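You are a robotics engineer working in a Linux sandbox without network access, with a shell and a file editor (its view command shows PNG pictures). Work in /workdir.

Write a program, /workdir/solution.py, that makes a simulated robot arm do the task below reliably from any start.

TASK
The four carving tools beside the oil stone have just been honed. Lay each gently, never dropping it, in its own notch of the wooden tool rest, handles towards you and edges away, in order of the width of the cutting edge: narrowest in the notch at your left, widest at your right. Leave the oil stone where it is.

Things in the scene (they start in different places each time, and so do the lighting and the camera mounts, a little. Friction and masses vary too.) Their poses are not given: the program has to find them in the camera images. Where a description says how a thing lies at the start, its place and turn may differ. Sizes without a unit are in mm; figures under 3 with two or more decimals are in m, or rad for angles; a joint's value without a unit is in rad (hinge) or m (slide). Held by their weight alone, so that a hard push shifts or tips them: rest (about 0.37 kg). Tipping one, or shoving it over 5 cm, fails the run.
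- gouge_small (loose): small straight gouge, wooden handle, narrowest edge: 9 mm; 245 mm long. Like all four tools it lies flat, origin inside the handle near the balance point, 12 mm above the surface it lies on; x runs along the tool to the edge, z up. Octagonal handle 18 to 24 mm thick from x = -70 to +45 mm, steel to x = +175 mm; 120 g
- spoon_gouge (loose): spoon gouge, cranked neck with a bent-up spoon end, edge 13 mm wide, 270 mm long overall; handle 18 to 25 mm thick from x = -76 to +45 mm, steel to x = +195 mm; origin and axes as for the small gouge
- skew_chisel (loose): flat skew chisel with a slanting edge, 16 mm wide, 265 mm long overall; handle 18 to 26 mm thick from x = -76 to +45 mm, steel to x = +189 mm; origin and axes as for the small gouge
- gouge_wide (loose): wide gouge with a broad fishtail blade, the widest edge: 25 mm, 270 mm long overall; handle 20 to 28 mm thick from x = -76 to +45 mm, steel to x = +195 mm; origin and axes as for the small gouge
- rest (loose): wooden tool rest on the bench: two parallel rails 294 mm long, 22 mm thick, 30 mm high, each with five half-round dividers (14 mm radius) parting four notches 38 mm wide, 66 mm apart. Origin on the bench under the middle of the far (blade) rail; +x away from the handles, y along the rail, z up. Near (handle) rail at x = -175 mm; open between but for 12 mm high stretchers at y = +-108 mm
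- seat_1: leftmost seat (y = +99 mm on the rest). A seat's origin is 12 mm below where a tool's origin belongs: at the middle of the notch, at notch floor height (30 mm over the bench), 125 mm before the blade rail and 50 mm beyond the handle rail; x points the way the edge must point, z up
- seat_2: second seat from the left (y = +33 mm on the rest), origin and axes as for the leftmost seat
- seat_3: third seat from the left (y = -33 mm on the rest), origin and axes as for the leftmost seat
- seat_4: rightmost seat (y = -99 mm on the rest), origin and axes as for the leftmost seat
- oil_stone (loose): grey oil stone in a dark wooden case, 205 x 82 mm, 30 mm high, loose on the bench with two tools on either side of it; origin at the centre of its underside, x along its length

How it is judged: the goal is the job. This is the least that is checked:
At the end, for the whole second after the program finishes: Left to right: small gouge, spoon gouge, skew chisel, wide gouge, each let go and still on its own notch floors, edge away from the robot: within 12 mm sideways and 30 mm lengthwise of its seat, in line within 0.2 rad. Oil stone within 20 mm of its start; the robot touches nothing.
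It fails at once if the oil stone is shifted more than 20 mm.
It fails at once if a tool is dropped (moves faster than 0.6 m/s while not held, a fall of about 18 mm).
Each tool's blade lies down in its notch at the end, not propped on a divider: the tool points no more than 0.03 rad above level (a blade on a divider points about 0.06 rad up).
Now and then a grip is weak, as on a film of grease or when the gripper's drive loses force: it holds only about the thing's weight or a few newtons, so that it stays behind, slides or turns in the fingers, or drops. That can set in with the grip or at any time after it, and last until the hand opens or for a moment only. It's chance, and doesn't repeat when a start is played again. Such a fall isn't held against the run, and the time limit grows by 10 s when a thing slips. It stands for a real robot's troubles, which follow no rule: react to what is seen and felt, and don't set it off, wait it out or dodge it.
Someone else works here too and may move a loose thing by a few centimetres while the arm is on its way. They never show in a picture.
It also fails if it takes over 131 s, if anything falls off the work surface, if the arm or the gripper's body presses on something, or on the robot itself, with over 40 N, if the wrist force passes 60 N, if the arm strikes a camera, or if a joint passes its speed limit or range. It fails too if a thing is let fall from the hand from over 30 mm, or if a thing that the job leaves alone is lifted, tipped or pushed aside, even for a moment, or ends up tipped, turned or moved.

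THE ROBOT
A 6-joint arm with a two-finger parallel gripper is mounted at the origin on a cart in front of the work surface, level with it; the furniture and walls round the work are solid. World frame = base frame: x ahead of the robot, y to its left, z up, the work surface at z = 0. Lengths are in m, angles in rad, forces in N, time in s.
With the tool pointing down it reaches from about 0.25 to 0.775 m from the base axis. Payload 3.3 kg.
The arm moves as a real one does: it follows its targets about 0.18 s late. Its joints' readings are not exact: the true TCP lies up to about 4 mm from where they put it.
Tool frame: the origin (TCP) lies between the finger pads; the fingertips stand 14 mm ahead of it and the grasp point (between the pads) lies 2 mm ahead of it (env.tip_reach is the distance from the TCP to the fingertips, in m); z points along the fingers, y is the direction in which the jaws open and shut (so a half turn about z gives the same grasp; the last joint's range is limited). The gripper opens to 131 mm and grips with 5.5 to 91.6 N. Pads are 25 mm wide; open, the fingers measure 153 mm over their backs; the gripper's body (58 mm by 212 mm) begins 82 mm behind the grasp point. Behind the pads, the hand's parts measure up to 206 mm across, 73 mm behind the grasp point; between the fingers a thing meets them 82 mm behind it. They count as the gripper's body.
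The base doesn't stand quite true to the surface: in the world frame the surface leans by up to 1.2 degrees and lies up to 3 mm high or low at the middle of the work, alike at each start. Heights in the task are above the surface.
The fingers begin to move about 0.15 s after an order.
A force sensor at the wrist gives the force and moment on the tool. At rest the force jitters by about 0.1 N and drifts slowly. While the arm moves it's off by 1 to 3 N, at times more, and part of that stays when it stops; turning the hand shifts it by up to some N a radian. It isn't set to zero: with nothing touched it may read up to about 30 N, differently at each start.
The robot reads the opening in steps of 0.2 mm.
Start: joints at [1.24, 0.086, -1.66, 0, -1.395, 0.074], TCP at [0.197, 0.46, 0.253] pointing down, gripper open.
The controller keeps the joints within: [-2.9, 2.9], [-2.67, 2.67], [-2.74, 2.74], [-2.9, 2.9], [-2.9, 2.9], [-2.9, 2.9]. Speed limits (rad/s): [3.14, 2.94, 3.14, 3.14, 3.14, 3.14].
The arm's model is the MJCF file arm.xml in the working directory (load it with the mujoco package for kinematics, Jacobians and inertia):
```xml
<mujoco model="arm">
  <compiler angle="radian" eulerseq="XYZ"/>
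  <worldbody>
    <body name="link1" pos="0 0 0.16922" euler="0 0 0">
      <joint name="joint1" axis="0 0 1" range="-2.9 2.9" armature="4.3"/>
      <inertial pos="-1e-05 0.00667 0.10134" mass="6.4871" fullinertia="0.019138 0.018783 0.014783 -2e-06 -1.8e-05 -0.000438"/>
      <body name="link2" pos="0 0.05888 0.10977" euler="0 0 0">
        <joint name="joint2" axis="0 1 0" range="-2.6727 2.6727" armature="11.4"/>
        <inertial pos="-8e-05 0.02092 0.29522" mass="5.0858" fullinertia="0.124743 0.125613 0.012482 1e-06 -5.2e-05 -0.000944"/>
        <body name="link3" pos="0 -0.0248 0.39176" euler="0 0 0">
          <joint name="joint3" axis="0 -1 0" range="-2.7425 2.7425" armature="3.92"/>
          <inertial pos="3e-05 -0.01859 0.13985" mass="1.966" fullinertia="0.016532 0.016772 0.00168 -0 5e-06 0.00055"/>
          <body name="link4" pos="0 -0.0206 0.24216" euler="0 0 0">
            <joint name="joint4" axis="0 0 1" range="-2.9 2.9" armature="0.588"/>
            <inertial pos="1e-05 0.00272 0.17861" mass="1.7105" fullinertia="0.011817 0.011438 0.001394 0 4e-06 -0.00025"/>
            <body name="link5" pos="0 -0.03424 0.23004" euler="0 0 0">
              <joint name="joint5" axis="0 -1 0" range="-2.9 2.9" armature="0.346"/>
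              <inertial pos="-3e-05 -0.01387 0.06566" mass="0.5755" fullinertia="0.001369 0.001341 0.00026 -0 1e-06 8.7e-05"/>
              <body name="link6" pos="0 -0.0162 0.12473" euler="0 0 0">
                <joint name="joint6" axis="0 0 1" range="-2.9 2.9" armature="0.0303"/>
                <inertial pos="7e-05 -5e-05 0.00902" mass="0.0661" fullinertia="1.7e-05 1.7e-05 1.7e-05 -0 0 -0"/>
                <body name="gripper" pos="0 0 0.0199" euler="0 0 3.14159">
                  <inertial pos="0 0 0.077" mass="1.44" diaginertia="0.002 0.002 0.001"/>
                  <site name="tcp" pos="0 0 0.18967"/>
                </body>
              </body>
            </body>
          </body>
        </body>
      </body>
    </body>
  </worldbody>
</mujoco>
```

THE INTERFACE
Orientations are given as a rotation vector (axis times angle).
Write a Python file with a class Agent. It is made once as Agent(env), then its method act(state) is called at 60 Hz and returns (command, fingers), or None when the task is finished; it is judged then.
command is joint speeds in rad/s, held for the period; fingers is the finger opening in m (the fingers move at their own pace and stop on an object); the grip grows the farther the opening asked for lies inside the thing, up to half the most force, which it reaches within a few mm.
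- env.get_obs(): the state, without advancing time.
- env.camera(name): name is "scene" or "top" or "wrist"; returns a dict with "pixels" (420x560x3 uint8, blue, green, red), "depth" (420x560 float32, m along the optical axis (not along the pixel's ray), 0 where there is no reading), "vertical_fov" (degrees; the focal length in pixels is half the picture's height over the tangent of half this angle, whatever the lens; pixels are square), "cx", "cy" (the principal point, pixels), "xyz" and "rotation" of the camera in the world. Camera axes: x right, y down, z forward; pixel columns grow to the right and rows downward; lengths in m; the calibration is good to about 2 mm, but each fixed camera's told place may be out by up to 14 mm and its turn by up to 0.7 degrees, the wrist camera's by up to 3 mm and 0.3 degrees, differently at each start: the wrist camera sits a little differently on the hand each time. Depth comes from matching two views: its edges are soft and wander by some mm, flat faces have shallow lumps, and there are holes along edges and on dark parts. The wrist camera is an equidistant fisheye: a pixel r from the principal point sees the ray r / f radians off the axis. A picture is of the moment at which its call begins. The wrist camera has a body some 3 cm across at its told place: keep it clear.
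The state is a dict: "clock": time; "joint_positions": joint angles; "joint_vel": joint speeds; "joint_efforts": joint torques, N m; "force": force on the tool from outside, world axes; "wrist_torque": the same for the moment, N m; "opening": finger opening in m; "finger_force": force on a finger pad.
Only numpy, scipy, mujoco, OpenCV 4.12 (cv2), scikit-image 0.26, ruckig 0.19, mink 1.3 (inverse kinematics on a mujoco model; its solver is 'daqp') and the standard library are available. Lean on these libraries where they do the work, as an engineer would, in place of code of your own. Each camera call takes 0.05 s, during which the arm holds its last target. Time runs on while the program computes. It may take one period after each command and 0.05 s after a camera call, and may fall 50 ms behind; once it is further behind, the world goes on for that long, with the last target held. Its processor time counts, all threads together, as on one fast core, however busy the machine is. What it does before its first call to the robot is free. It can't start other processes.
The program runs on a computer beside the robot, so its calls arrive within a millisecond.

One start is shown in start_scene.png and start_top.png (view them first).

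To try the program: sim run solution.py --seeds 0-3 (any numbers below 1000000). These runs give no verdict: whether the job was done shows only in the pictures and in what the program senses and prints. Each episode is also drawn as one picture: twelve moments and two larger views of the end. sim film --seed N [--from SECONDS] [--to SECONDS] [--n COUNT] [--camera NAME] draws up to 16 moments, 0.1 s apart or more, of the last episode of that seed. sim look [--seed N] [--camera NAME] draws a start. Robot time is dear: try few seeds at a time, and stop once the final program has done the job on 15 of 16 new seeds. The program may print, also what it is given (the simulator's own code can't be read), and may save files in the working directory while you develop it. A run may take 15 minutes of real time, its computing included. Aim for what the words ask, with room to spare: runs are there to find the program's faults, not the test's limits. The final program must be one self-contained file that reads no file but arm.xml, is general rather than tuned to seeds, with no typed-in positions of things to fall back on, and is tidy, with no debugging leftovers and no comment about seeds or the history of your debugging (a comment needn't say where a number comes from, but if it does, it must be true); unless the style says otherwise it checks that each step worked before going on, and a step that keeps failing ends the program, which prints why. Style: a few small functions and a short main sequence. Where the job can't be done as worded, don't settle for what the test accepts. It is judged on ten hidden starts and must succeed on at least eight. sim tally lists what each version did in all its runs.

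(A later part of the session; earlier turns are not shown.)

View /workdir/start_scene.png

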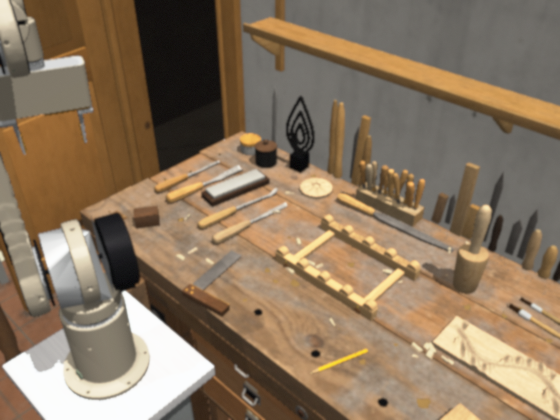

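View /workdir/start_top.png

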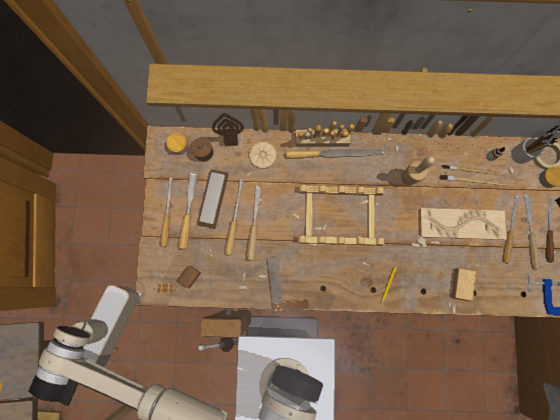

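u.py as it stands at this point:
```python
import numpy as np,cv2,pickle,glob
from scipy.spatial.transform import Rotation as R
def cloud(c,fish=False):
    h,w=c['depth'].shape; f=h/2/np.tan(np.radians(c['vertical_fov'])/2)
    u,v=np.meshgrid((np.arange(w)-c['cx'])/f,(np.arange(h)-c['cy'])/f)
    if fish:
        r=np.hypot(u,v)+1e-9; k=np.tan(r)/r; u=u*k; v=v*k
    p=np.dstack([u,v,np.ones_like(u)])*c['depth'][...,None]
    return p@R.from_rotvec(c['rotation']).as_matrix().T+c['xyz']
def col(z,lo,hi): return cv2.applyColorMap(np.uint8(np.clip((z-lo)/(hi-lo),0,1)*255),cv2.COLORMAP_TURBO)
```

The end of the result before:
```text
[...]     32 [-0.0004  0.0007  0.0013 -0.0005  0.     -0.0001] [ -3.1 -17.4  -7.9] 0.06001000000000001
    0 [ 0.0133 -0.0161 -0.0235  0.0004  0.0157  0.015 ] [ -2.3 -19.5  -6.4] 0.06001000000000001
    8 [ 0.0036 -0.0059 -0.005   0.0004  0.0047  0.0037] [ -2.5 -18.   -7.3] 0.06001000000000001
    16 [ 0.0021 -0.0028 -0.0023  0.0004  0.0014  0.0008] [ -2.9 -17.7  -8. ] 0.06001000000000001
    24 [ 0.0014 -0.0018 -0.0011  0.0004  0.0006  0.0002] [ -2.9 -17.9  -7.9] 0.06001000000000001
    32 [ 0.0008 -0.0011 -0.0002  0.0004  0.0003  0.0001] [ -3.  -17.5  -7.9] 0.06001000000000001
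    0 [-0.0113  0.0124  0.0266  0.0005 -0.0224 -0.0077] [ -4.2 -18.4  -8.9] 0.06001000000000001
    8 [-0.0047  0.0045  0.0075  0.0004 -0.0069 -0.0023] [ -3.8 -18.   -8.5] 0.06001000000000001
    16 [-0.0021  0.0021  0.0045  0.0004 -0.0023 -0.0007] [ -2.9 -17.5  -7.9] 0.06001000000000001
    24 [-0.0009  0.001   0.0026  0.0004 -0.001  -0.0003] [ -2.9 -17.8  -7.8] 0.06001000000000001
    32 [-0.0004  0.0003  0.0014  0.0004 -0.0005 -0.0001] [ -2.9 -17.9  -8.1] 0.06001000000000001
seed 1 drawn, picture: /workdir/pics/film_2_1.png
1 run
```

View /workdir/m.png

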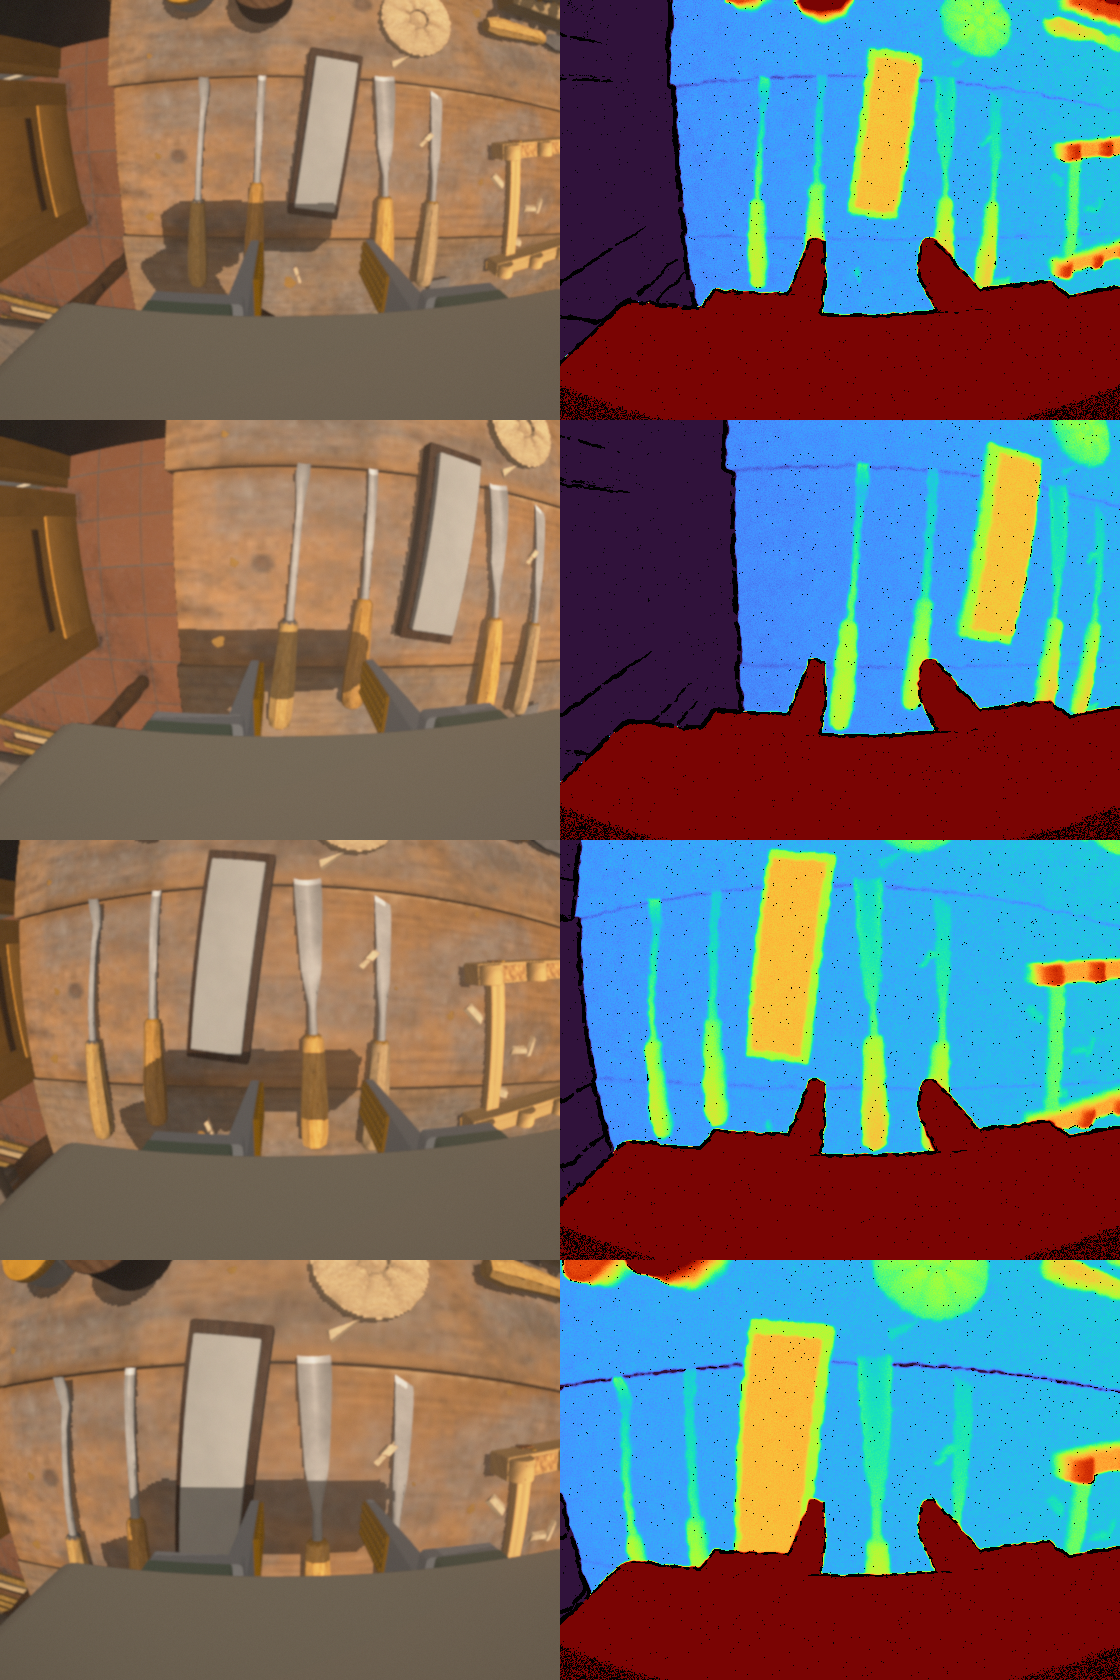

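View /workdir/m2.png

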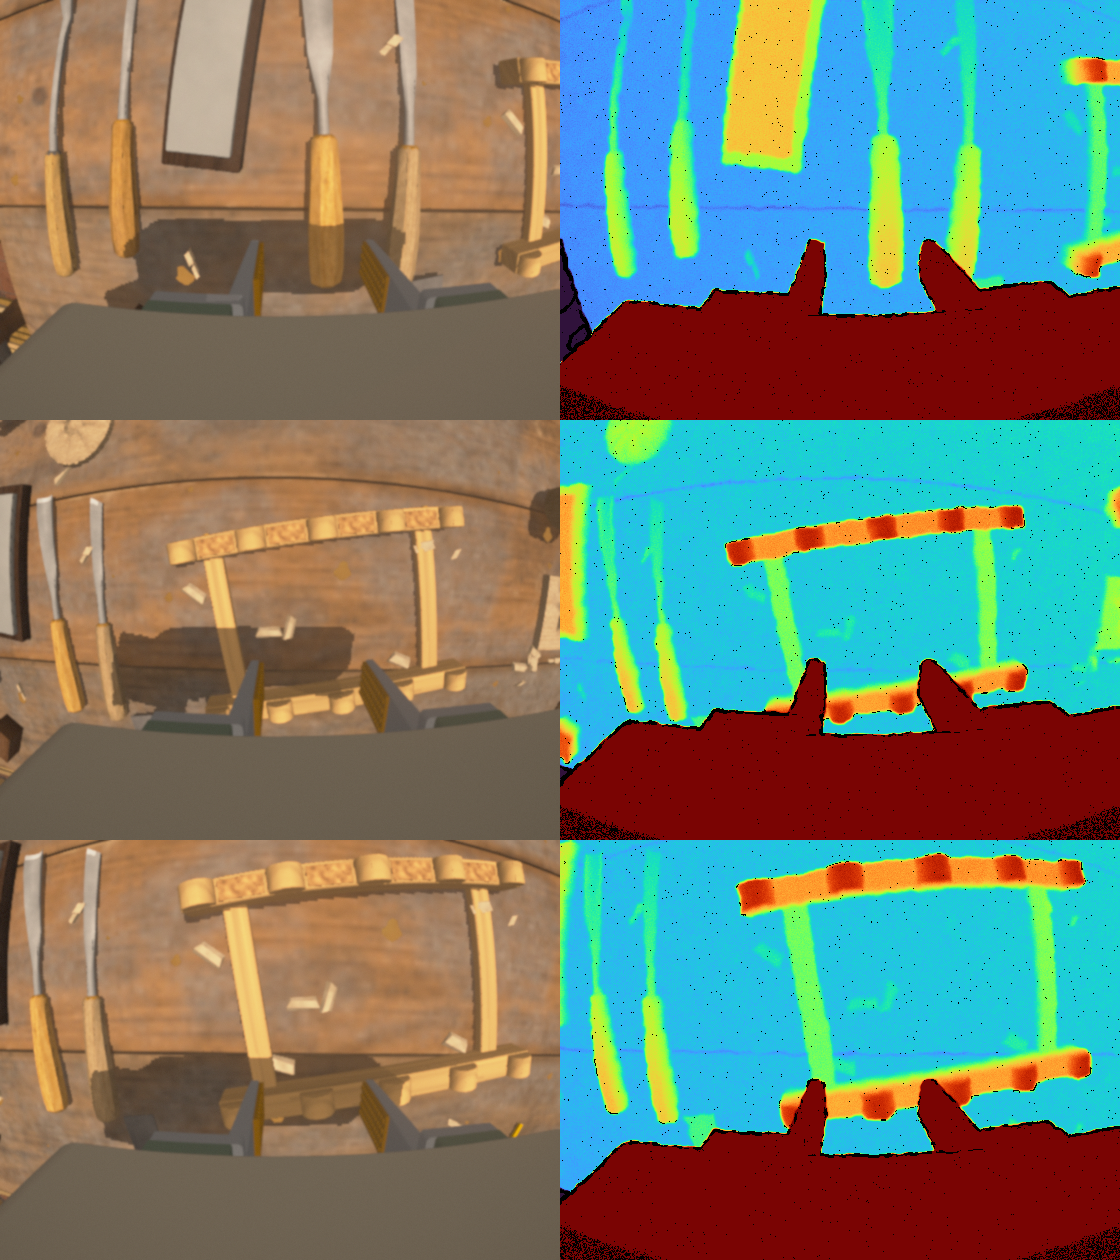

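```bash
cd /workdir; cat > a.py <<'E'
from u import *
from scipy import ndimage as ni
d=pickle.load(open(sorted(glob.glob('d/w*'))[-1],'rb'))
o=[]
for k in (0,1,2,4,6):
  c,st,g=d['w'][k]
  P=cloud(c,1); ok=(c['depth']>0)&(abs(P[...,2])<.06); p=P[ok]; C=c['pixels'][ok]
  A=np.c_[p[:,:2],np.ones(len(p))]; w=np.array([0,0,0.])
  for t in(.02,.01,.005,.003,.002,.002):
    m=abs(p[:,2]-A@w)<t; w=np.linalg.lstsq(A[m],p[m,2])[0]
  h=p[:,2]-A@w; print(w,h[m].std(),w@[.5,.1,1])
  from scipy.interpolate import griddata
  X,Y=np.meshgrid(np.arange(.72,.34,-.001),np.arange(g[1]+.25,g[1]-.25,-.001),indexing='ij')
  V=griddata(p[:,:2],np.c_[h,C],(X,Y),'nearest')
  o.append(np.hstack([np.uint8(V[...,1:]),col(V[...,0],-.003,.045 if k==6 else .03)]))
cv2.imwrite('m.png',cv2.resize(np.vstack(o[1:]),None,fx=1.3,fy=1.3))
E
python a.py
```

View /workdir/m.png

```text
[ 0.00192626 -0.00870975 -0.0037157 ] 0.0008323167541218372 -0.0036235415898387404
[ 0.00168256 -0.010458   -0.00353311] 0.000780823157509285 -0.0037376335340027276
[ 0.00205668 -0.00788801 -0.00371822] 0.0007832873528445583 -0.003478677330140972
[ 0.00153208 -0.00863325 -0.00371581] 0.0007339157284454989 -0.003813095494139077
[ 0.00395423 -0.00468841 -0.00369972] 0.0007440199488035756 -0.0021914449326286556
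```

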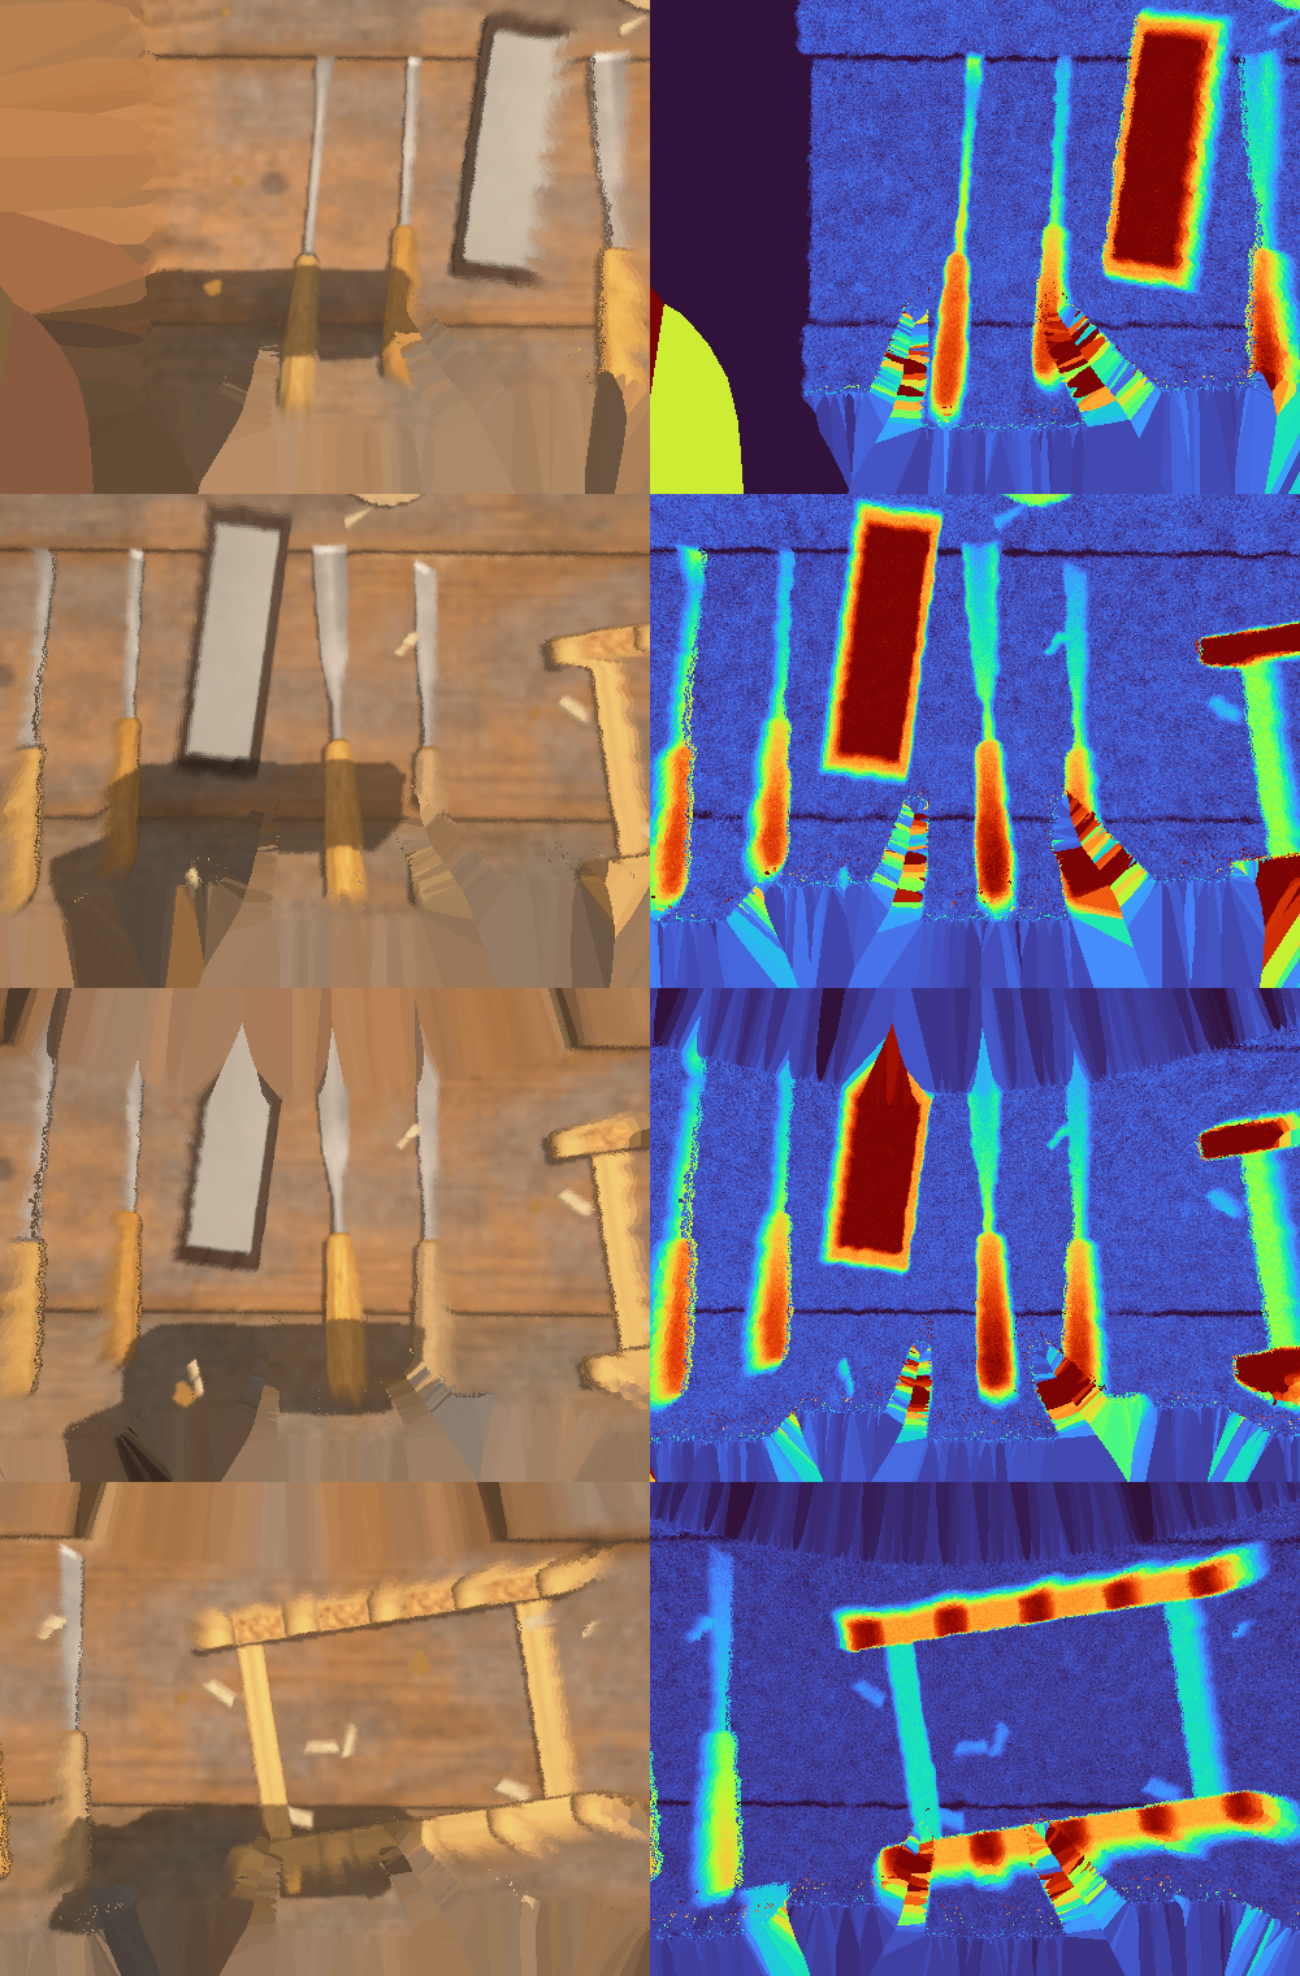

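```bash
cd /workdir; for s in $(seq 4 15); do sim look --seed $s --camera top; done >l.txt; python -c "
import cv2,numpy as np
ims=[cv2.resize(cv2.imread(l.split()[1])[110:320,120:460],None,fx=1.5,fy=1.5) for l in open('l.txt')]
cv2.imwrite('m.png',np.vstack([np.hstack(ims[i:i+3]) for i in range(0,12,3)]))
from u import *
d=pickle.load(open(sorted(glob.glob('d/w*'))[-1],'rb'))
cv2.imwrite('m2.png',np.hstack([col(cv2.cvtColor(d['w'][k][0]['pixels'],cv2.COLOR_BGR2HSV)[...,1]/255,0,.6) for k in(1,2,5)]))
"
```

View /workdir/m.png

View /workdir/m2.png

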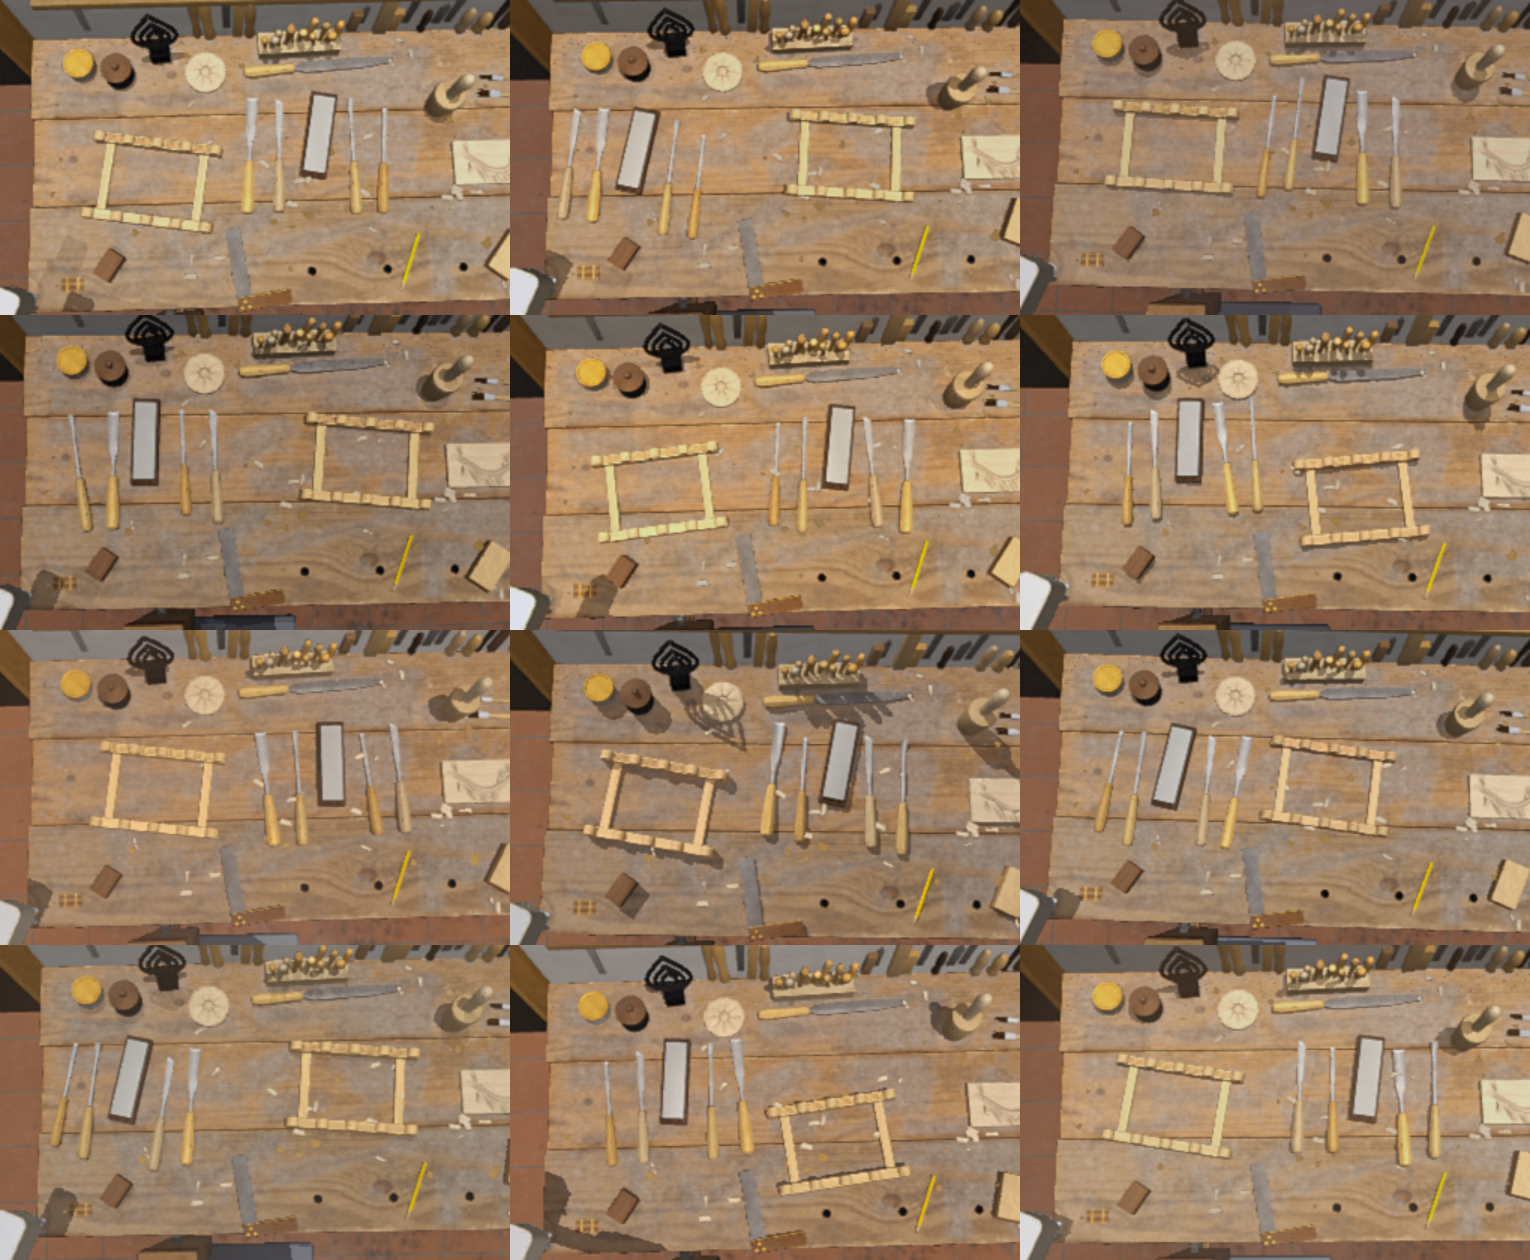

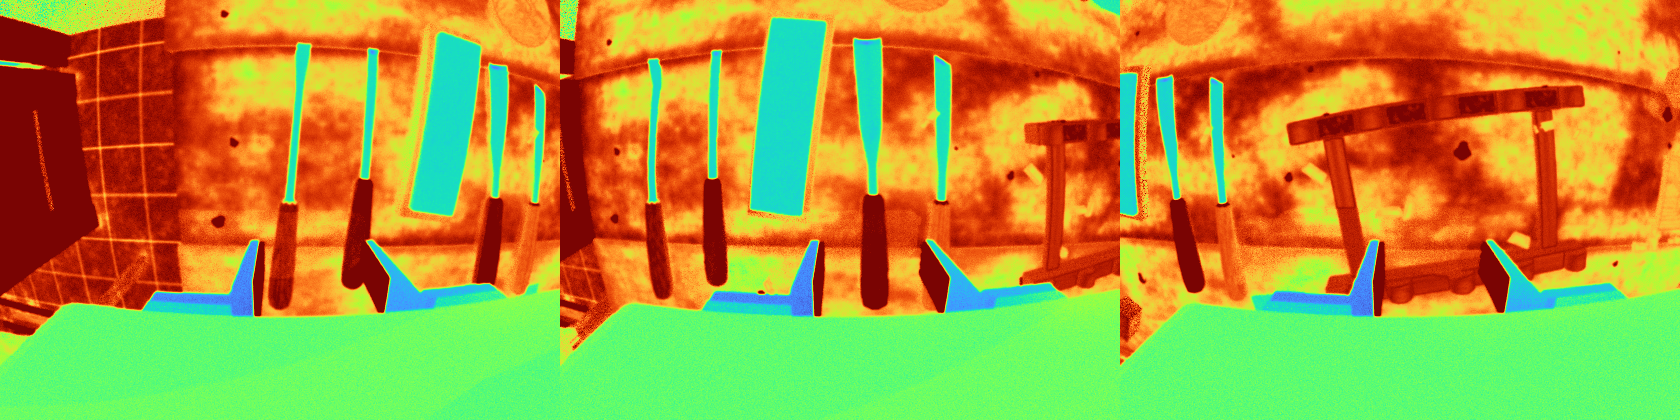

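```bash
cd /workdir; cat > solution.py <<'E'
"""Lay four carving tools in their rest, narrowest edge at the left.

The top camera finds the rest and the oil stone roughly; the wrist camera does all the fine work.
A pose is (x, y, z, yaw, pitch) in the world. Positive pitch dips the edge; pitch 0 is the hand
pointing straight down, or a tool sloping as it does on the bench.
"""
from dataclasses import dataclass

import cv2
import mink
import mujoco
import numpy as np
import ruckig
from scipy import ndimage, optimize
from scipy.spatial.transform import Rotation

cv2.setNumThreads(1)

DT = 1 / 60
ATTEMPTS = 4
FAST, GENTLE, SLOW, CREEP = 0.4, 0.25, 0.04, 0.01    # hand speeds, m/s
TOUCH_FORCE = 4.0

# Name, edge width, and reach of the steel from the tool's origin, from the left seat to the right.
KINDS = [("small gouge", 0.009, 0.175), ("spoon gouge", 0.013, 0.195),
         ("skew chisel", 0.016, 0.189), ("wide gouge", 0.025, 0.195)]
SEAT_X, SEAT_YS, NOTCH_FLOOR = -0.125, (0.099, 0.033, -0.033, -0.099), 0.030
SEAT_PITCH = 0.02         # a seated blade dips this much more than one on the bench
AXIS_HEIGHT = 0.012       # a tool's origin over what it lies on
HANDLE_FRONT = 0.045
GRIP_RISE = 0.005         # TCP over the tool's origin, so that the fingertips clear the bench
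CARRY_HEIGHT = 0.095
LOOK_OPENING = 0.07

# Top-down maps cover the part of the bench within reach.
CELL, MAP_CORNER, MAP_SHAPE = 0.003, np.array([0.2, -0.63]), (210, 420)

# A shape is a list of boxes (feature, weight, x from, x to, y from, y to), in mm in its own frame.
# The feature should be present where the weight is positive and absent where it is negative.
STONE = [("raised", 4, -100, 100, -38, 38), ("raised", -1, -100, 100, 46, 58),
         ("raised", -1, -100, 100, -58, -46), ("raised", -1, 108, 120, -38, 38),
         ("raised", -1, -120, -108, -38, 38)]
RAILS = [box for x in (0, -175) for box in [
    ("raised", 4, x - 11, x + 11, -147, 147),
    ("raised", -1, x + 13, x + 29, -147, 147), ("raised", -1, x - 29, x - 13, -147, 147),
    ("raised", -0.5, x - 11, x + 11, 149, 169), ("raised", -0.5, x - 11, x + 11, -169, -149)]]
REST = RAILS + [("divider", 0.6, x - 9, x + 9, y - 10, y + 10)
                for x in (0, -175) for y in range(-132, 133, 66)]
TOOL = [("ridge", 3, -68, 44, -8, 8), ("steel", 3, 48, 120, -3, 3), ("steel", -1, 10, 42, -6, 6),
        ("ridge", -1, -68, 44, 18, 26), ("ridge", -1, -68, 44, -26, -18)]


class Failure(Exception):
    """The job cannot go on."""


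class Retry(Exception):
    """A step went wrong, but the hand is empty and it can be tried again."""


@dataclass
class Tool:
    pose: np.ndarray
    slope: float = 0.0    # apparent fall from handle to blade when it lies on the bench
    name: str = "tool"
    seat: int = 0


# ---------------------------------------------------------------- geometry

def axes(pose):
    return Rotation.from_euler("ZY", pose[3:]).as_matrix()


def wrap(angle):
    return (angle + np.pi) % (2 * np.pi) - np.pi


def shifted(pose, x=0.0, y=0.0, z=0.0):
    """The pose moved along its own axes."""
    return np.r_[pose[:3] + axes(pose) @ [x, y, z], pose[3:]]


def lifted(pose, height):
    return pose + [0, 0, height, 0, 0]


def relative(pose, base):
    return np.r_[(pose[:3] - base[:3]) @ axes(base), wrap(pose[3:] - base[3:])]


def hand_pose_for(goal, hold):
    """Where the hand must be for a tool, held at `hold` relative to it, to come to `goal`."""
    return shifted(np.r_[goal[:3], goal[3:] - hold[3:]], *-hold[:3])


def distance(a, b):
    return np.linalg.norm(a[:2] - b[:2])


def seat_pose(rest, tool):
    pose = shifted(rest, SEAT_X, SEAT_YS[tool.seat], NOTCH_FLOOR + AXIS_HEIGHT)
    return pose + [0, 0, 0, 0, SEAT_PITCH]


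# ---------------------------------------------------------------- vision

def unproject(picture, fisheye):
    """The world point of every pixel."""
    rows, cols = picture["depth"].shape
    focal = rows / 2 / np.tan(np.radians(picture["vertical_fov"]) / 2)
    u, v = np.meshgrid((np.arange(cols) - picture["cx"]) / focal, (np.arange(rows) - picture["cy"]) / focal)
    angle = np.hypot(u, v) + 1e-9
    stretch = np.tan(angle) / angle if fisheye else 1
    local = np.dstack([u * stretch, v * stretch, np.ones_like(u)]) * picture["depth"][..., None]
    return local @ Rotation.from_rotvec(picture["rotation"]).as_matrix().T + picture["xyz"]


def fit_bench(points):
    """Coefficients of the bench plane z = a x + b y + c."""
    points = points[np.abs(points[:, 2]) < 0.03][::10]
    design = np.c_[points[:, :2], np.ones(len(points))]
    plane = np.array([0, 0, np.median(points[:, 2])])
    for band in (0.015, 0.008, 0.005, 0.003):
        near = np.abs(points[:, 2] - design @ plane) < band
        plane = np.linalg.lstsq(design[near], points[near, 2], rcond=None)[0]
    return plane


def ramp(values, low, high):
    return np.interp(values, [low, high], [-1, 1])


class View:
    """One picture as points, and as top-down feature maps (1 present, -1 absent, 0 unseen).

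    What stands above `ceiling` (the hand and its load) is left out of the maps.
    `grey` is the warmth of colour that steel has in this light.
    """

    def __init__(self, picture, fisheye=False, ceiling=0.1, grey=0.0):
        points, valid = unproject(picture, fisheye), picture["depth"] > 0
        hand = ndimage.maximum_filter(valid & (points[..., 2] > ceiling), 7)
        cells = np.rint((points[..., :2] - MAP_CORNER) / CELL).astype(int)
        valid &= ((cells >= 0) & (cells < MAP_SHAPE)).all(axis=2) & (points[..., 2] > -0.04)
        self.points, self.mapped = points[valid], ~hand[valid]
        self.cells = np.ravel_multi_index(cells[valid].T, MAP_SHAPE)
        self.plane = fit_bench(self.points)
        self.height = self.points[:, 2] - self.bench(self.points)
        blue, _, red = picture["pixels"][valid].T.astype(float)
        self.warmth = (red - blue) / (np.maximum(red, blue) + 1)
        self.is_grey = np.abs(self.warmth - grey) < 0.08
        ground = ndimage.grey_opening(self.to_map(self.height).clip(0), 15)
        ridge = self.height - ground.flat[self.cells]
        self.is_steel = self.is_grey & (ridge > 0.002)
        self.maps = {"raised": self.to_map(ramp(self.height, 0.012, 0.024)),
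                     "divider": self.to_map(ramp(self.height, 0.033, 0.042)),
                     "ridge": self.to_map(ramp(ridge, 0.007, 0.018)),
                     "steel": self.to_map(2.0 * self.is_steel - 1)}

    def bench(self, where):
        return where[..., :2] @ self.plane[:2] + self.plane[2]

    def to_map(self, values):
        def total(weights):
            sums = np.bincount(self.cells, weights, np.prod(MAP_SHAPE))
            return ndimage.gaussian_filter(sums.reshape(MAP_SHAPE), 0.6)
        return (total(values * self.mapped) / (total(self.mapped) + 0.03)).astype(np.float32)

    def around(self, pose):
        """The points in the frame of the pose, as rows x, y, z."""
        return ((self.points - pose[:3]) @ axes(pose)).T


def sample_shape(shape):
    """Per feature, rows x, y, weight of sample points; a perfect match scores 1."""
    total, samples = sum(abs(box[1]) for box in shape), {}
    for feature, weight, x0, x1, y0, y1 in shape:
        x, y = np.mgrid[x0 + 1:x1:2, y0 + 1:y1:2].reshape(2, -1) / 1000
        samples.setdefault(feature, []).append([x, y, np.full(len(x), weight / total / len(x))])
    return {feature: np.hstack(parts) for feature, parts in samples.items()}


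def in_cells(x, y, yaw):
    return np.array([x * np.cos(yaw) - y * np.sin(yaw), x * np.sin(yaw) + y * np.cos(yaw)]) / CELL


def search(view, shape, yaws, count=1, least=0.4):
    """Up to `count` separate poses on the bench at which the shape matches, best first."""
    samples, scores = sample_shape(shape), np.zeros((len(yaws), *MAP_SHAPE), np.float32)
    for score, yaw in zip(scores, yaws):
        for feature, (x, y, weight) in samples.items():
            cells = np.rint(in_cells(x, y, yaw)).astype(int)
            half = np.abs(cells).max(axis=1)
            kernel = np.zeros(2 * half + 1, np.float32)
            np.add.at(kernel, tuple(cells + half[:, None]), weight)
            score += cv2.filter2D(view.maps[feature], -1, kernel, borderType=cv2.BORDER_CONSTANT)
    best, poses = scores.max(axis=0), []
    while len(poses) < count and best.max() > least:
        row, col = np.unravel_index(best.argmax(), MAP_SHAPE)
        xy = MAP_CORNER + CELL * np.array([row, col])
        poses.append(np.r_[xy, view.bench(xy), yaws[scores[:, row, col].argmax()], 0])
        ends = [np.rint([row, col] + in_cells(x, 0, poses[-1][3])).astype(int)[::-1] for x in (-0.07, 0.07)]
        cv2.line(best, *map(tuple, ends), 0, 11)
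    return poses


def find_rest(view, guess):
    """The rest's pose to a fraction of a map cell, or None."""
    found = search(view, REST, guess[3] + np.arange(-0.3, 0.31, 0.05), least=0.3)
    if not found:
        return None
    samples = sample_shape(REST)

    def mismatch(p):
        centre = ((p[:2] - MAP_CORNER) / CELL)[:, None]
        return -sum(weight @ ndimage.map_coordinates(view.maps[feature], centre + in_cells(x, y, p[2]), order=1)
                    for feature, (x, y, weight) in samples.items())

    start = found[0][[0, 1, 3]]
    simplex = np.vstack([start, start + np.diag([0.003, 0.003, 0.02])])
    p = optimize.minimize(mismatch, start, method="Nelder-Mead",
                          options={"initial_simplex": simplex, "xatol": 3e-4, "fatol": 1e-3}).x
    return np.r_[p[:2], view.bench(p), p[2], 0]


def fit_tool(view, pose, slope):
    """Refine a tool's pose, lying or held, from its steel and the front of its handle; or None."""
    for _ in range(3):
        x, y, z = view.around(pose)
        strip = (np.abs(y) < 0.016) & (x > 0.02) & (x < 0.125) & (np.abs(z) < 0.06)
        steel = strip & view.is_steel
        if steel.sum() < 100:
            return None
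        turn, side = np.polyfit(x[steel], y[steel], 1)
        along = np.percentile(x[steel], 2) - HANDLE_FRONT
        spine = strip & (np.abs(y - side - turn * x) < 0.004)
        handle = spine & (np.abs(x - along - 0.028) < 0.009)
        blade = spine & steel & (x - along > 0.085)
        if min(handle.sum(), blade.sum()) < 10:
            return None
        top = np.median(z[handle])
        dip = np.arctan2(top - np.median(z[blade]), np.median(x[blade]) - np.median(x[handle])) - slope
        pose = shifted(pose, along, side, top - 0.010 + 0.028 * dip) + [0, 0, 0, turn, dip]
    return pose


def find_tools(view, yaws, slope=0.0):
    poses = (fit_tool(view, lifted(pose, 0.03), slope) for pose in search(view, TOOL, yaws, count=6))
    return [pose for pose in poses if pose is not None]


def measure_edge(view, pose):
    """The width of the cutting edge, and how far it lies from the tool's origin."""
    x, y, _ = view.around(pose)
    steel = view.is_grey & (np.abs(y) < 0.017) & (x > 0.13) & (x < 0.21)
    x, y = x[steel], y[steel]
    tip = np.percentile(x, 99)
    slices = [y[np.abs(x - tip + back) < 0.002] for back in (0.008, 0.012, 0.016)]
    return np.median([np.ptp(np.percentile(part, [5, 95])) / 0.9 for part in slices]), tip


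def plan_grasp(view, pose):
    """The hand pose and opening nearest the balance point at which the fingers have room."""
    x, y, z = view.around(pose)
    standing = view.mapped & (z > -0.004) & (view.height > 0.008)
    for along in (0, -0.012, 0.012, -0.024):
        for opening in (0.05, 0.042, 0.035):
            fingers = (np.abs(x - along) < 0.016) & (np.abs(y) > 0.019) & (np.abs(y) < opening / 2 + 0.013)
            if (standing & fingers).sum() < 15:
                return shifted(pose, x=along, z=GRIP_RISE), opening
    return shifted(pose, z=GRIP_RISE), 0.035


def is_seated(tool, rest):
    along, side, up, turn, dip = relative(tool.pose, seat_pose(rest, tool))
    at_blade_rail = side - SEAT_X * turn
    return (abs(along) < 0.018 and max(abs(side), abs(at_blade_rail)) < 0.008
            and abs(up) < 0.008 and dip > -0.05)


# ---------------------------------------------------------------- motion

class Arm:
    """Straight-line moves of the hand. The generators yield one joint speed command per period."""

    FLIP = np.diag([1.0, -1.0, -1.0])

    def __init__(self, state):
        model = mujoco.MjModel.from_xml_path("arm.xml")
        self.ordered, self.sensed = mink.Configuration(model), mink.Configuration(model)
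        self.ordered.update(state["joint_positions"])
        self.task = mink.FrameTask("tcp", "site", position_cost=1, orientation_cost=1)
        self.limits = [mink.ConfigurationLimit(model, min_distance_from_limits=0.03),
                       mink.VelocityLimit(model, {f"joint{i}": 2.2 for i in range(1, 7)})]
        self.state, self.fingers = state, LOOK_OPENING
        self.target = self.pose()

    def pose(self):
        self.sensed.update(self.state["joint_positions"])
        frame = self.sensed.get_transform_frame_to_world("tcp", "site").as_matrix()
        return np.r_[frame[:3, 3], Rotation.from_matrix(frame[:3, :3] @ self.FLIP).as_euler("ZYX")[:2]]

    def step_to(self, pose):
        self.target = np.array(pose)
        turn = mink.SO3.from_matrix(axes(self.target) @ self.FLIP)
        self.task.set_target(mink.SE3.from_rotation_and_translation(turn, self.target[:3]))
        speeds = mink.solve_ik(self.ordered, [self.task], DT, "daqp", damping=1e-6, limits=self.limits)
        self.ordered.integrate_inplace(speeds, DT)
        return speeds

    def wait(self, seconds):
        for _ in range(round(seconds / DT)):
            yield self.step_to(self.target)

    def move(self, goal, speed=FAST):
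        planner, order, result = ruckig.Ruckig(5, DT), ruckig.InputParameter(5), ruckig.OutputParameter(5)
        order.current_position, order.target_position = self.target, np.r_[goal[:3], wrap(goal[3:])]
        order.max_velocity = [speed] * 3 + [1.2] * 2
        order.max_acceleration = [1.0] * 3 + [3.0] * 2
        order.max_jerk = [8.0] * 3 + [20.0] * 2
        order.synchronization = ruckig.Synchronization.Phase
        while planner.update(order, result) == ruckig.Result.Working:
            result.pass_to_input(order)
            yield self.step_to(result.new_position)
        yield self.step_to(order.target_position)

    def lower(self, goal, creep):
        """Go down to the goal, creeping over the last stretch. Stop on touch; return whether it touched."""
        def descent():
            yield from self.move(lifted(goal, creep), SLOW)
            yield from self.move(goal, CREEP)
            yield from self.wait(0.2)

        free = self.state["force"][2]
        for speeds in descent():
            yield speeds
            if self.state["force"][2] - free > TOUCH_FORCE:
                yield self.step_to(self.pose())
                yield from self.wait(0.2)
                return True
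        return False

    def set_fingers(self, opening):
        self.fingers, last = opening, np.inf
        yield from self.wait(0.25)
        for _ in range(20):
            if abs(self.state["opening"] - last) < 0.0005:
                break
            last = self.state["opening"]
            yield from self.wait(0.1)

    def is_holding(self):
        return 0.012 < self.state["opening"] < 0.034


# ---------------------------------------------------------------- the job

class Agent:
    def __init__(self, env):
        self.env, self.arm, self.steps = env, Arm(env.get_obs()), self.job()
        self.rest, self.tools, self.grey = None, [], 0.0

    def act(self, state):
        self.arm.state = state
        try:
            return next(self.steps), self.arm.fingers
        except StopIteration:
            print("Done: all four tools were seen in their notches.")
        except Failure as why:
            print(f"Stopped: {why}.")
        return None

    def job(self):
        stone = self.overview()
        yield from self.survey(stone)
        yield from self.identify()
        # Filling the far seats first means that no tool is carried over a seated one.
        order = sorted(self.tools, key=lambda tool: -distance(seat_pose(self.rest, tool), stone))
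        for tool in order:
            yield from self.put_away(tool)
        for tool in reversed(order[:-1]):    # puts right any that was disturbed since
            yield from self.put_away(tool)

    def look(self):
        yield from self.arm.wait(0.3)
        return View(self.env.camera("wrist"), True, self.arm.pose()[2] - 0.026, self.grey)

    def overview(self):
        """Find the rest and the stone from above; return the stone's pose."""
        for _ in range(ATTEMPTS):
            view, yaws = View(self.env.camera("top")), np.arange(-1.55, 1.56, 0.05)
            rests, stones = search(view, RAILS, yaws), search(view, STONE, yaws[::2])
            if rests and stones:
                self.rest = rests[0]
                return stones[0]
        raise Failure("the rest or the oil stone is not to be seen")

    def survey(self, stone):
        """Find the four tools beside the stone, whose top also shows the colour of grey."""
        for attempt in range(ATTEMPTS):
            yield from self.arm.move(np.r_[stone[0] - 0.05 - 0.02 * attempt, stone[1] - 0.01, 0.22, 0, 0])
            view = yield from self.look()
            top = (np.abs(view.height - 0.03) < 0.003) & (np.linalg.norm(view.around(stone), axis=0) < 0.1)
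            if top.any():
                self.grey = np.median(view.warmth[top])
            view = yield from self.look()
            poses = find_tools(view, np.arange(-np.pi, np.pi, 0.06))
            self.tools = [Tool(pose) for pose in poses if distance(pose, stone) < 0.3][:4]
            if len(self.tools) == 4:
                return
        raise Failure("four tools are not to be seen beside the oil stone")

    def identify(self):
        """Measure each edge from close by and give each tool its seat."""
        self.tools.sort(key=lambda tool: abs(tool.pose[1] - self.rest[1]))
        edges = []
        for tool in self.tools:
            view = yield from self.locate(tool)
            tool.slope, tool.pose[4] = tool.pose[4], 0
            edges.append(measure_edge(view, tool.pose))
        errors = (np.array(edges)[:, None] - [kind[1:] for kind in KINDS]) / [0.001, 0.004]
        seats = optimize.linear_sum_assignment((errors ** 2).sum(axis=2))[1]
        for tool, seat, (width, tip) in zip(self.tools, seats, edges):
            tool.seat, tool.name = seat, KINDS[seat][0]
            print(f"{tool.name}: edge {width * 1000:.1f} mm wide, {tip * 1000:.0f} mm from the origin")

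    def spot(self, view, tool, spread):
        """Update the tool's pose from the view, taking care not to mistake another tool for it."""
        others = [other.pose for other in self.tools if other is not tool]
        poses = [pose for pose in find_tools(view, tool.pose[3] + np.arange(-spread, spread, 0.06), tool.slope)
                 if distance(pose, tool.pose) < 0.2 and all(distance(pose, other) > 0.015 for other in others)]
        if poses:
            tool.pose = min(poses, key=lambda pose: distance(pose, tool.pose))
        return bool(poses)

    def locate(self, tool):
        """Bring the camera right over the tool, wherever it has got to; return the view."""
        height, spread = 0.135, 0.6
        for _ in range(ATTEMPTS + 1):
            before = np.r_[tool.pose[:4], 0]
            yield from self.arm.move(np.r_[self.arm.target[:2], max(self.arm.target[2], 0.11), self.arm.target[3:]])
            self.arm.fingers = LOOK_OPENING
            yield from self.arm.move(shifted(before, x=0.04, z=height))
            view = yield from self.look()
            seen = self.spot(view, tool, spread)
            if seen and spread < np.pi and distance(tool.pose, before) < 0.012:
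                return view
            height, spread = (0.135, 0.6) if seen else (0.21, np.pi)
        raise Failure(f"the {tool.name} is not to be found")

    def put_away(self, tool):
        for attempt in range(ATTEMPTS + 1):
            view = yield from self.locate(tool)
            if distance(tool.pose, self.rest) < 0.2 and self.update_rest(view) and is_seated(tool, self.rest):
                return
            if attempt == ATTEMPTS:
                raise Failure(f"the {tool.name} is not in its notch after {ATTEMPTS} tries")
            try:
                yield from self.grasp(tool, view)
                yield from self.lift(tool)
                yield from self.carry(tool)
                yield from self.place(tool)
            except Retry as why:
                print(f"{tool.name}: {why}; trying again")

    def update_rest(self, view):
        rest = find_rest(view, self.rest)
        if rest is not None:
            self.rest = rest
        return rest is not None

    def grasp(self, tool, view):
        """Look once more from just above the handle, then close the fingers on it."""
        grip, self.arm.fingers = plan_grasp(view, tool.pose)
        yield from self.arm.move(lifted(grip, 0.045))
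        view = yield from self.look()
        pose = fit_tool(view, tool.pose, tool.slope)
        if pose is None or distance(pose, tool.pose) > 0.006 or abs(pose[3] - tool.pose[3]) > 0.05:
            raise Retry("it has moved")
        grip, tool.pose = grip + pose - tool.pose, pose
        if (yield from self.arm.lower(grip, 0.005)):
            if self.arm.pose()[2] > grip[2] + 0.005:
                raise Retry("the fingers met something")
            yield from self.arm.move(lifted(self.arm.target, 0.002))
        opening = self.arm.fingers
        yield from self.arm.set_fingers(0)
        if not self.arm.is_holding():
            yield from self.arm.set_fingers(opening)
            raise Retry("the fingers missed it")

    def check_hold(self, tool, hold):
        """Look at the tool in the hand; return the view and the tool's pose relative to the hand."""
        view = yield from self.look()
        hand = self.arm.pose()
        if not self.arm.is_holding():
            raise Retry("it slipped out")
        pose = fit_tool(view, shifted(hand, *hold[:3]) + np.r_[0, 0, 0, hold[3:]], tool.slope)
        return view, hold if pose is None else relative(pose, hand)

    def lift(self, tool):
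        """Raise the tool a little, then fully; if it slides or turns, lay it back."""
        start = self.arm.target
        self.hold = first = relative(tool.pose, self.arm.pose())
        for height in (start[2] + 0.01, max(CARRY_HEIGHT, start[2] + 0.04)):
            yield from self.arm.move(np.r_[start[:2], height, start[3:]], GENTLE)
            _, self.hold = yield from self.check_hold(tool, self.hold)
            if abs(self.hold[2] - first[2]) > 0.004 or abs(self.hold[4] - first[4]) > 0.08:
                yield from self.arm.lower(lifted(hand_pose_for(tool.pose, self.hold), -0.003), 0.008)
                yield from self.release()
                raise Retry("it slipped in the fingers")

    def carry(self, tool):
        """Take the tool over its seat, noting all the way where it would land."""
        goal = hand_pose_for(seat_pose(self.rest, tool), self.hold)
        goal[2] = self.arm.target[2]
        for speeds in self.arm.move(goal, GENTLE):
            yield speeds
            if self.arm.is_holding():
                tool.pose[[0, 1, 3]] = self.arm.pose()[[0, 1, 3]]

    def place(self, tool):
        """Line the tool up on its notch, both seen in one picture, and lower it until it rests."""
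        for _ in range(2 * ATTEMPTS):
            view, self.hold = yield from self.check_hold(tool, self.hold)
            seen = self.update_rest(view)
            tool.pose = seat_pose(self.rest, tool)
            above, goal = self.arm.target, hand_pose_for(tool.pose, self.hold)
            if not seen or distance(goal, above) > 0.012:
                yield from self.carry(tool)
                continue
            yield from self.arm.move(np.r_[goal[:2], above[2], goal[3:]], GENTLE)
            yield from self.arm.wait(0.2)
            yield from self.arm.lower(lifted(goal, -0.005), 0.011)
            if self.arm.pose()[2] < goal[2] + 0.006:
                return (yield from self.release())
            yield from self.arm.move(above, GENTLE)
        raise Failure(f"the {tool.name} does not go into its notch")

    def release(self):
        yield from self.arm.set_fingers(self.arm.state["opening"] + 0.02)
        yield from self.arm.move(lifted(self.arm.target, 0.04), GENTLE)
E
cat > b.py <<'E'
from u import *
import solution as S,time
np.set_printoptions(precision=4,suppress=True,linewidth=150)
d=pickle.load(open(sorted(glob.glob('d/w*'))[-1],'rb'))
t=time.time();v=S.View(d['top']);print(time.time()-t)
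y=np.arange(-1.55,1.56,.05);r=S.search(v,S.RAILS,y);print(r,S.search(v,S.STONE,y[::2]),time.time()-t)
for k,(c,st,g) in enumerate(d['w']):
    t=time.time();v=S.View(c,True,g[2]-.026,.2);t1=time.time()-t
    ps=S.find_tools(v,np.arange(-.6,.6,.06));print(k,t1,time.time()-t)
    for p in ps:
        try:e=np.array(S.measure_edge(v,np.r_[p[:4],0]))
        except Exception as ex:e=None
        print('  ',p,round(p[2]-v.bench(p),4),e,S.plan_grasp(v,np.r_[p[:4],0])[1])
    t=time.time();print('  rest',S.find_rest(v,r[0]),time.time()-t)
E
python b.py
```

```text
0.411590576171875
[array([ 0.62  , -0.132 , -0.0074,  0.15  ,  0.    ])] [array([ 0.599 ,  0.258 , -0.0083, -0.15  ,  0.    ])] 3.073634386062622
0 0.1479966640472412 1.0240025520324707
   [0.4839 0.0922 0.0097 0.0166 0.1427] 0.0133 [0.0154 0.1813] 0.05
   [0.49   0.1587 0.0106 0.055  0.1499] 0.0147 [0.0233 0.189 ] 0.05
   [ 0.4811  0.3978  0.0094 -0.0828  0.1291] 0.0157 [0.0125 0.194 ] 0.05
   [ 0.5045  0.3227  0.0068 -0.0503  0.1433] 0.0123 [0.008  0.1717] 0.05
  rest [ 0.6179 -0.1485 -0.0012  0.1494  0.    ] 0.5600850582122803
1 0.07334733009338379 1.0497462749481201
   [0.4895 0.1584 0.0107 0.0451 0.1563] 0.015 [0.0241 0.1898] 0.05
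   [ 0.4814  0.3977  0.0093 -0.0877  0.1346] 0.0162 [0.0123 0.1943] 0.05
   [0.4831 0.0923 0.0091 0.0007 0.1432] 0.0127 [0.018  0.1815] 0.05
   [ 0.505   0.3232  0.0061 -0.0626  0.1415] 0.0122 [0.0087 0.1709] 0.05
   [ 0.4876  0.2888 -0.0015 -0.5115 -0.1639] 0.0043 [0.014  0.2078] 0.035
  rest None 0.5209171772003174
2 0.0878896713256836 1.0232923030853271
   [0.491  0.1588 0.0113 0.0494 0.1542] 0.0152 [0.0246 0.1891] 0.05
   [ 0.5054  0.3208  0.0069 -0.0356  0.1398] 0.0121 [0.01   0.1714] 0.042
   [0.4845 0.0916 0.0099 0.018  0.1424] 0.0133 [0.0158 0.182 ] 0.05
   [ 0.4826  0.3978  0.0104 -0.0864  0.1337] 0.0163 [0.0128 0.1942] 0.05
   [ 0.4777  0.2408 -0.0014  0.0078 -0.1686] 0.0032 [0.0308 0.209 ] 0.05
   [ 0.4865  0.2844 -0.     -0.4395 -0.1567] 0.0049 [0.0098 0.2075] 0.035
  rest None 0.5189127922058105
3 0.10485315322875977 0.9338915348052979
   [0.4914 0.1588 0.0116 0.0496 0.1513] 0.0151 [0.0248 0.1894] 0.05
   [ 0.5064  0.3207  0.0069 -0.036   0.1339] 0.0117 [0.0094 0.1714] 0.05
  rest None 0.5208995342254639
4 0.09981513023376465 1.356712818145752
   [0.4909 0.1583 0.011  0.0448 0.1548] 0.0153 [0.0218 0.148 ] 0.05
   [0.4843 0.0921 0.0095 0.0045 0.1411] 0.0133 [0.0149 0.1628] 0.05
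   [ 0.5058  0.3204  0.0061 -0.0449  0.1364] 0.0118 [0.0122 0.1455] 0.042
   [ 0.4833  0.3958  0.0089 -0.0782  0.1238] 0.0152 [0.0125 0.1836] 0.05
   [ 0.4865  0.2823 -0.0009 -0.4315 -0.1642] 0.0045 [0.0262 0.1578] 0.035
  rest None 0.5569143295288086
5 0.09459090232849121 1.0383057594299316
   [0.4867 0.0931 0.0115 0.0093 0.1419] 0.0131 [0.0181 0.1823] 0.05
   [0.493  0.1578 0.0123 0.0699 0.1435] 0.0141 [0.0254 0.19  ] 0.05
  rest [ 0.6232 -0.1458 -0.0001  0.1548  0.    ] 0.558478593826294
6 0.10121989250183105 0.9438116550445557
   [0.4868 0.0915 0.0113 0.0098 0.1421] 0.0135 [0.0163 0.1825] 0.05
   [0.4927 0.1588 0.0122 0.0485 0.1462] 0.0147 [0.0238 0.1904] 0.05
  rest [ 0.6235 -0.1466 -0.0005  0.1531  0.    ] 0.5547940731048584
```

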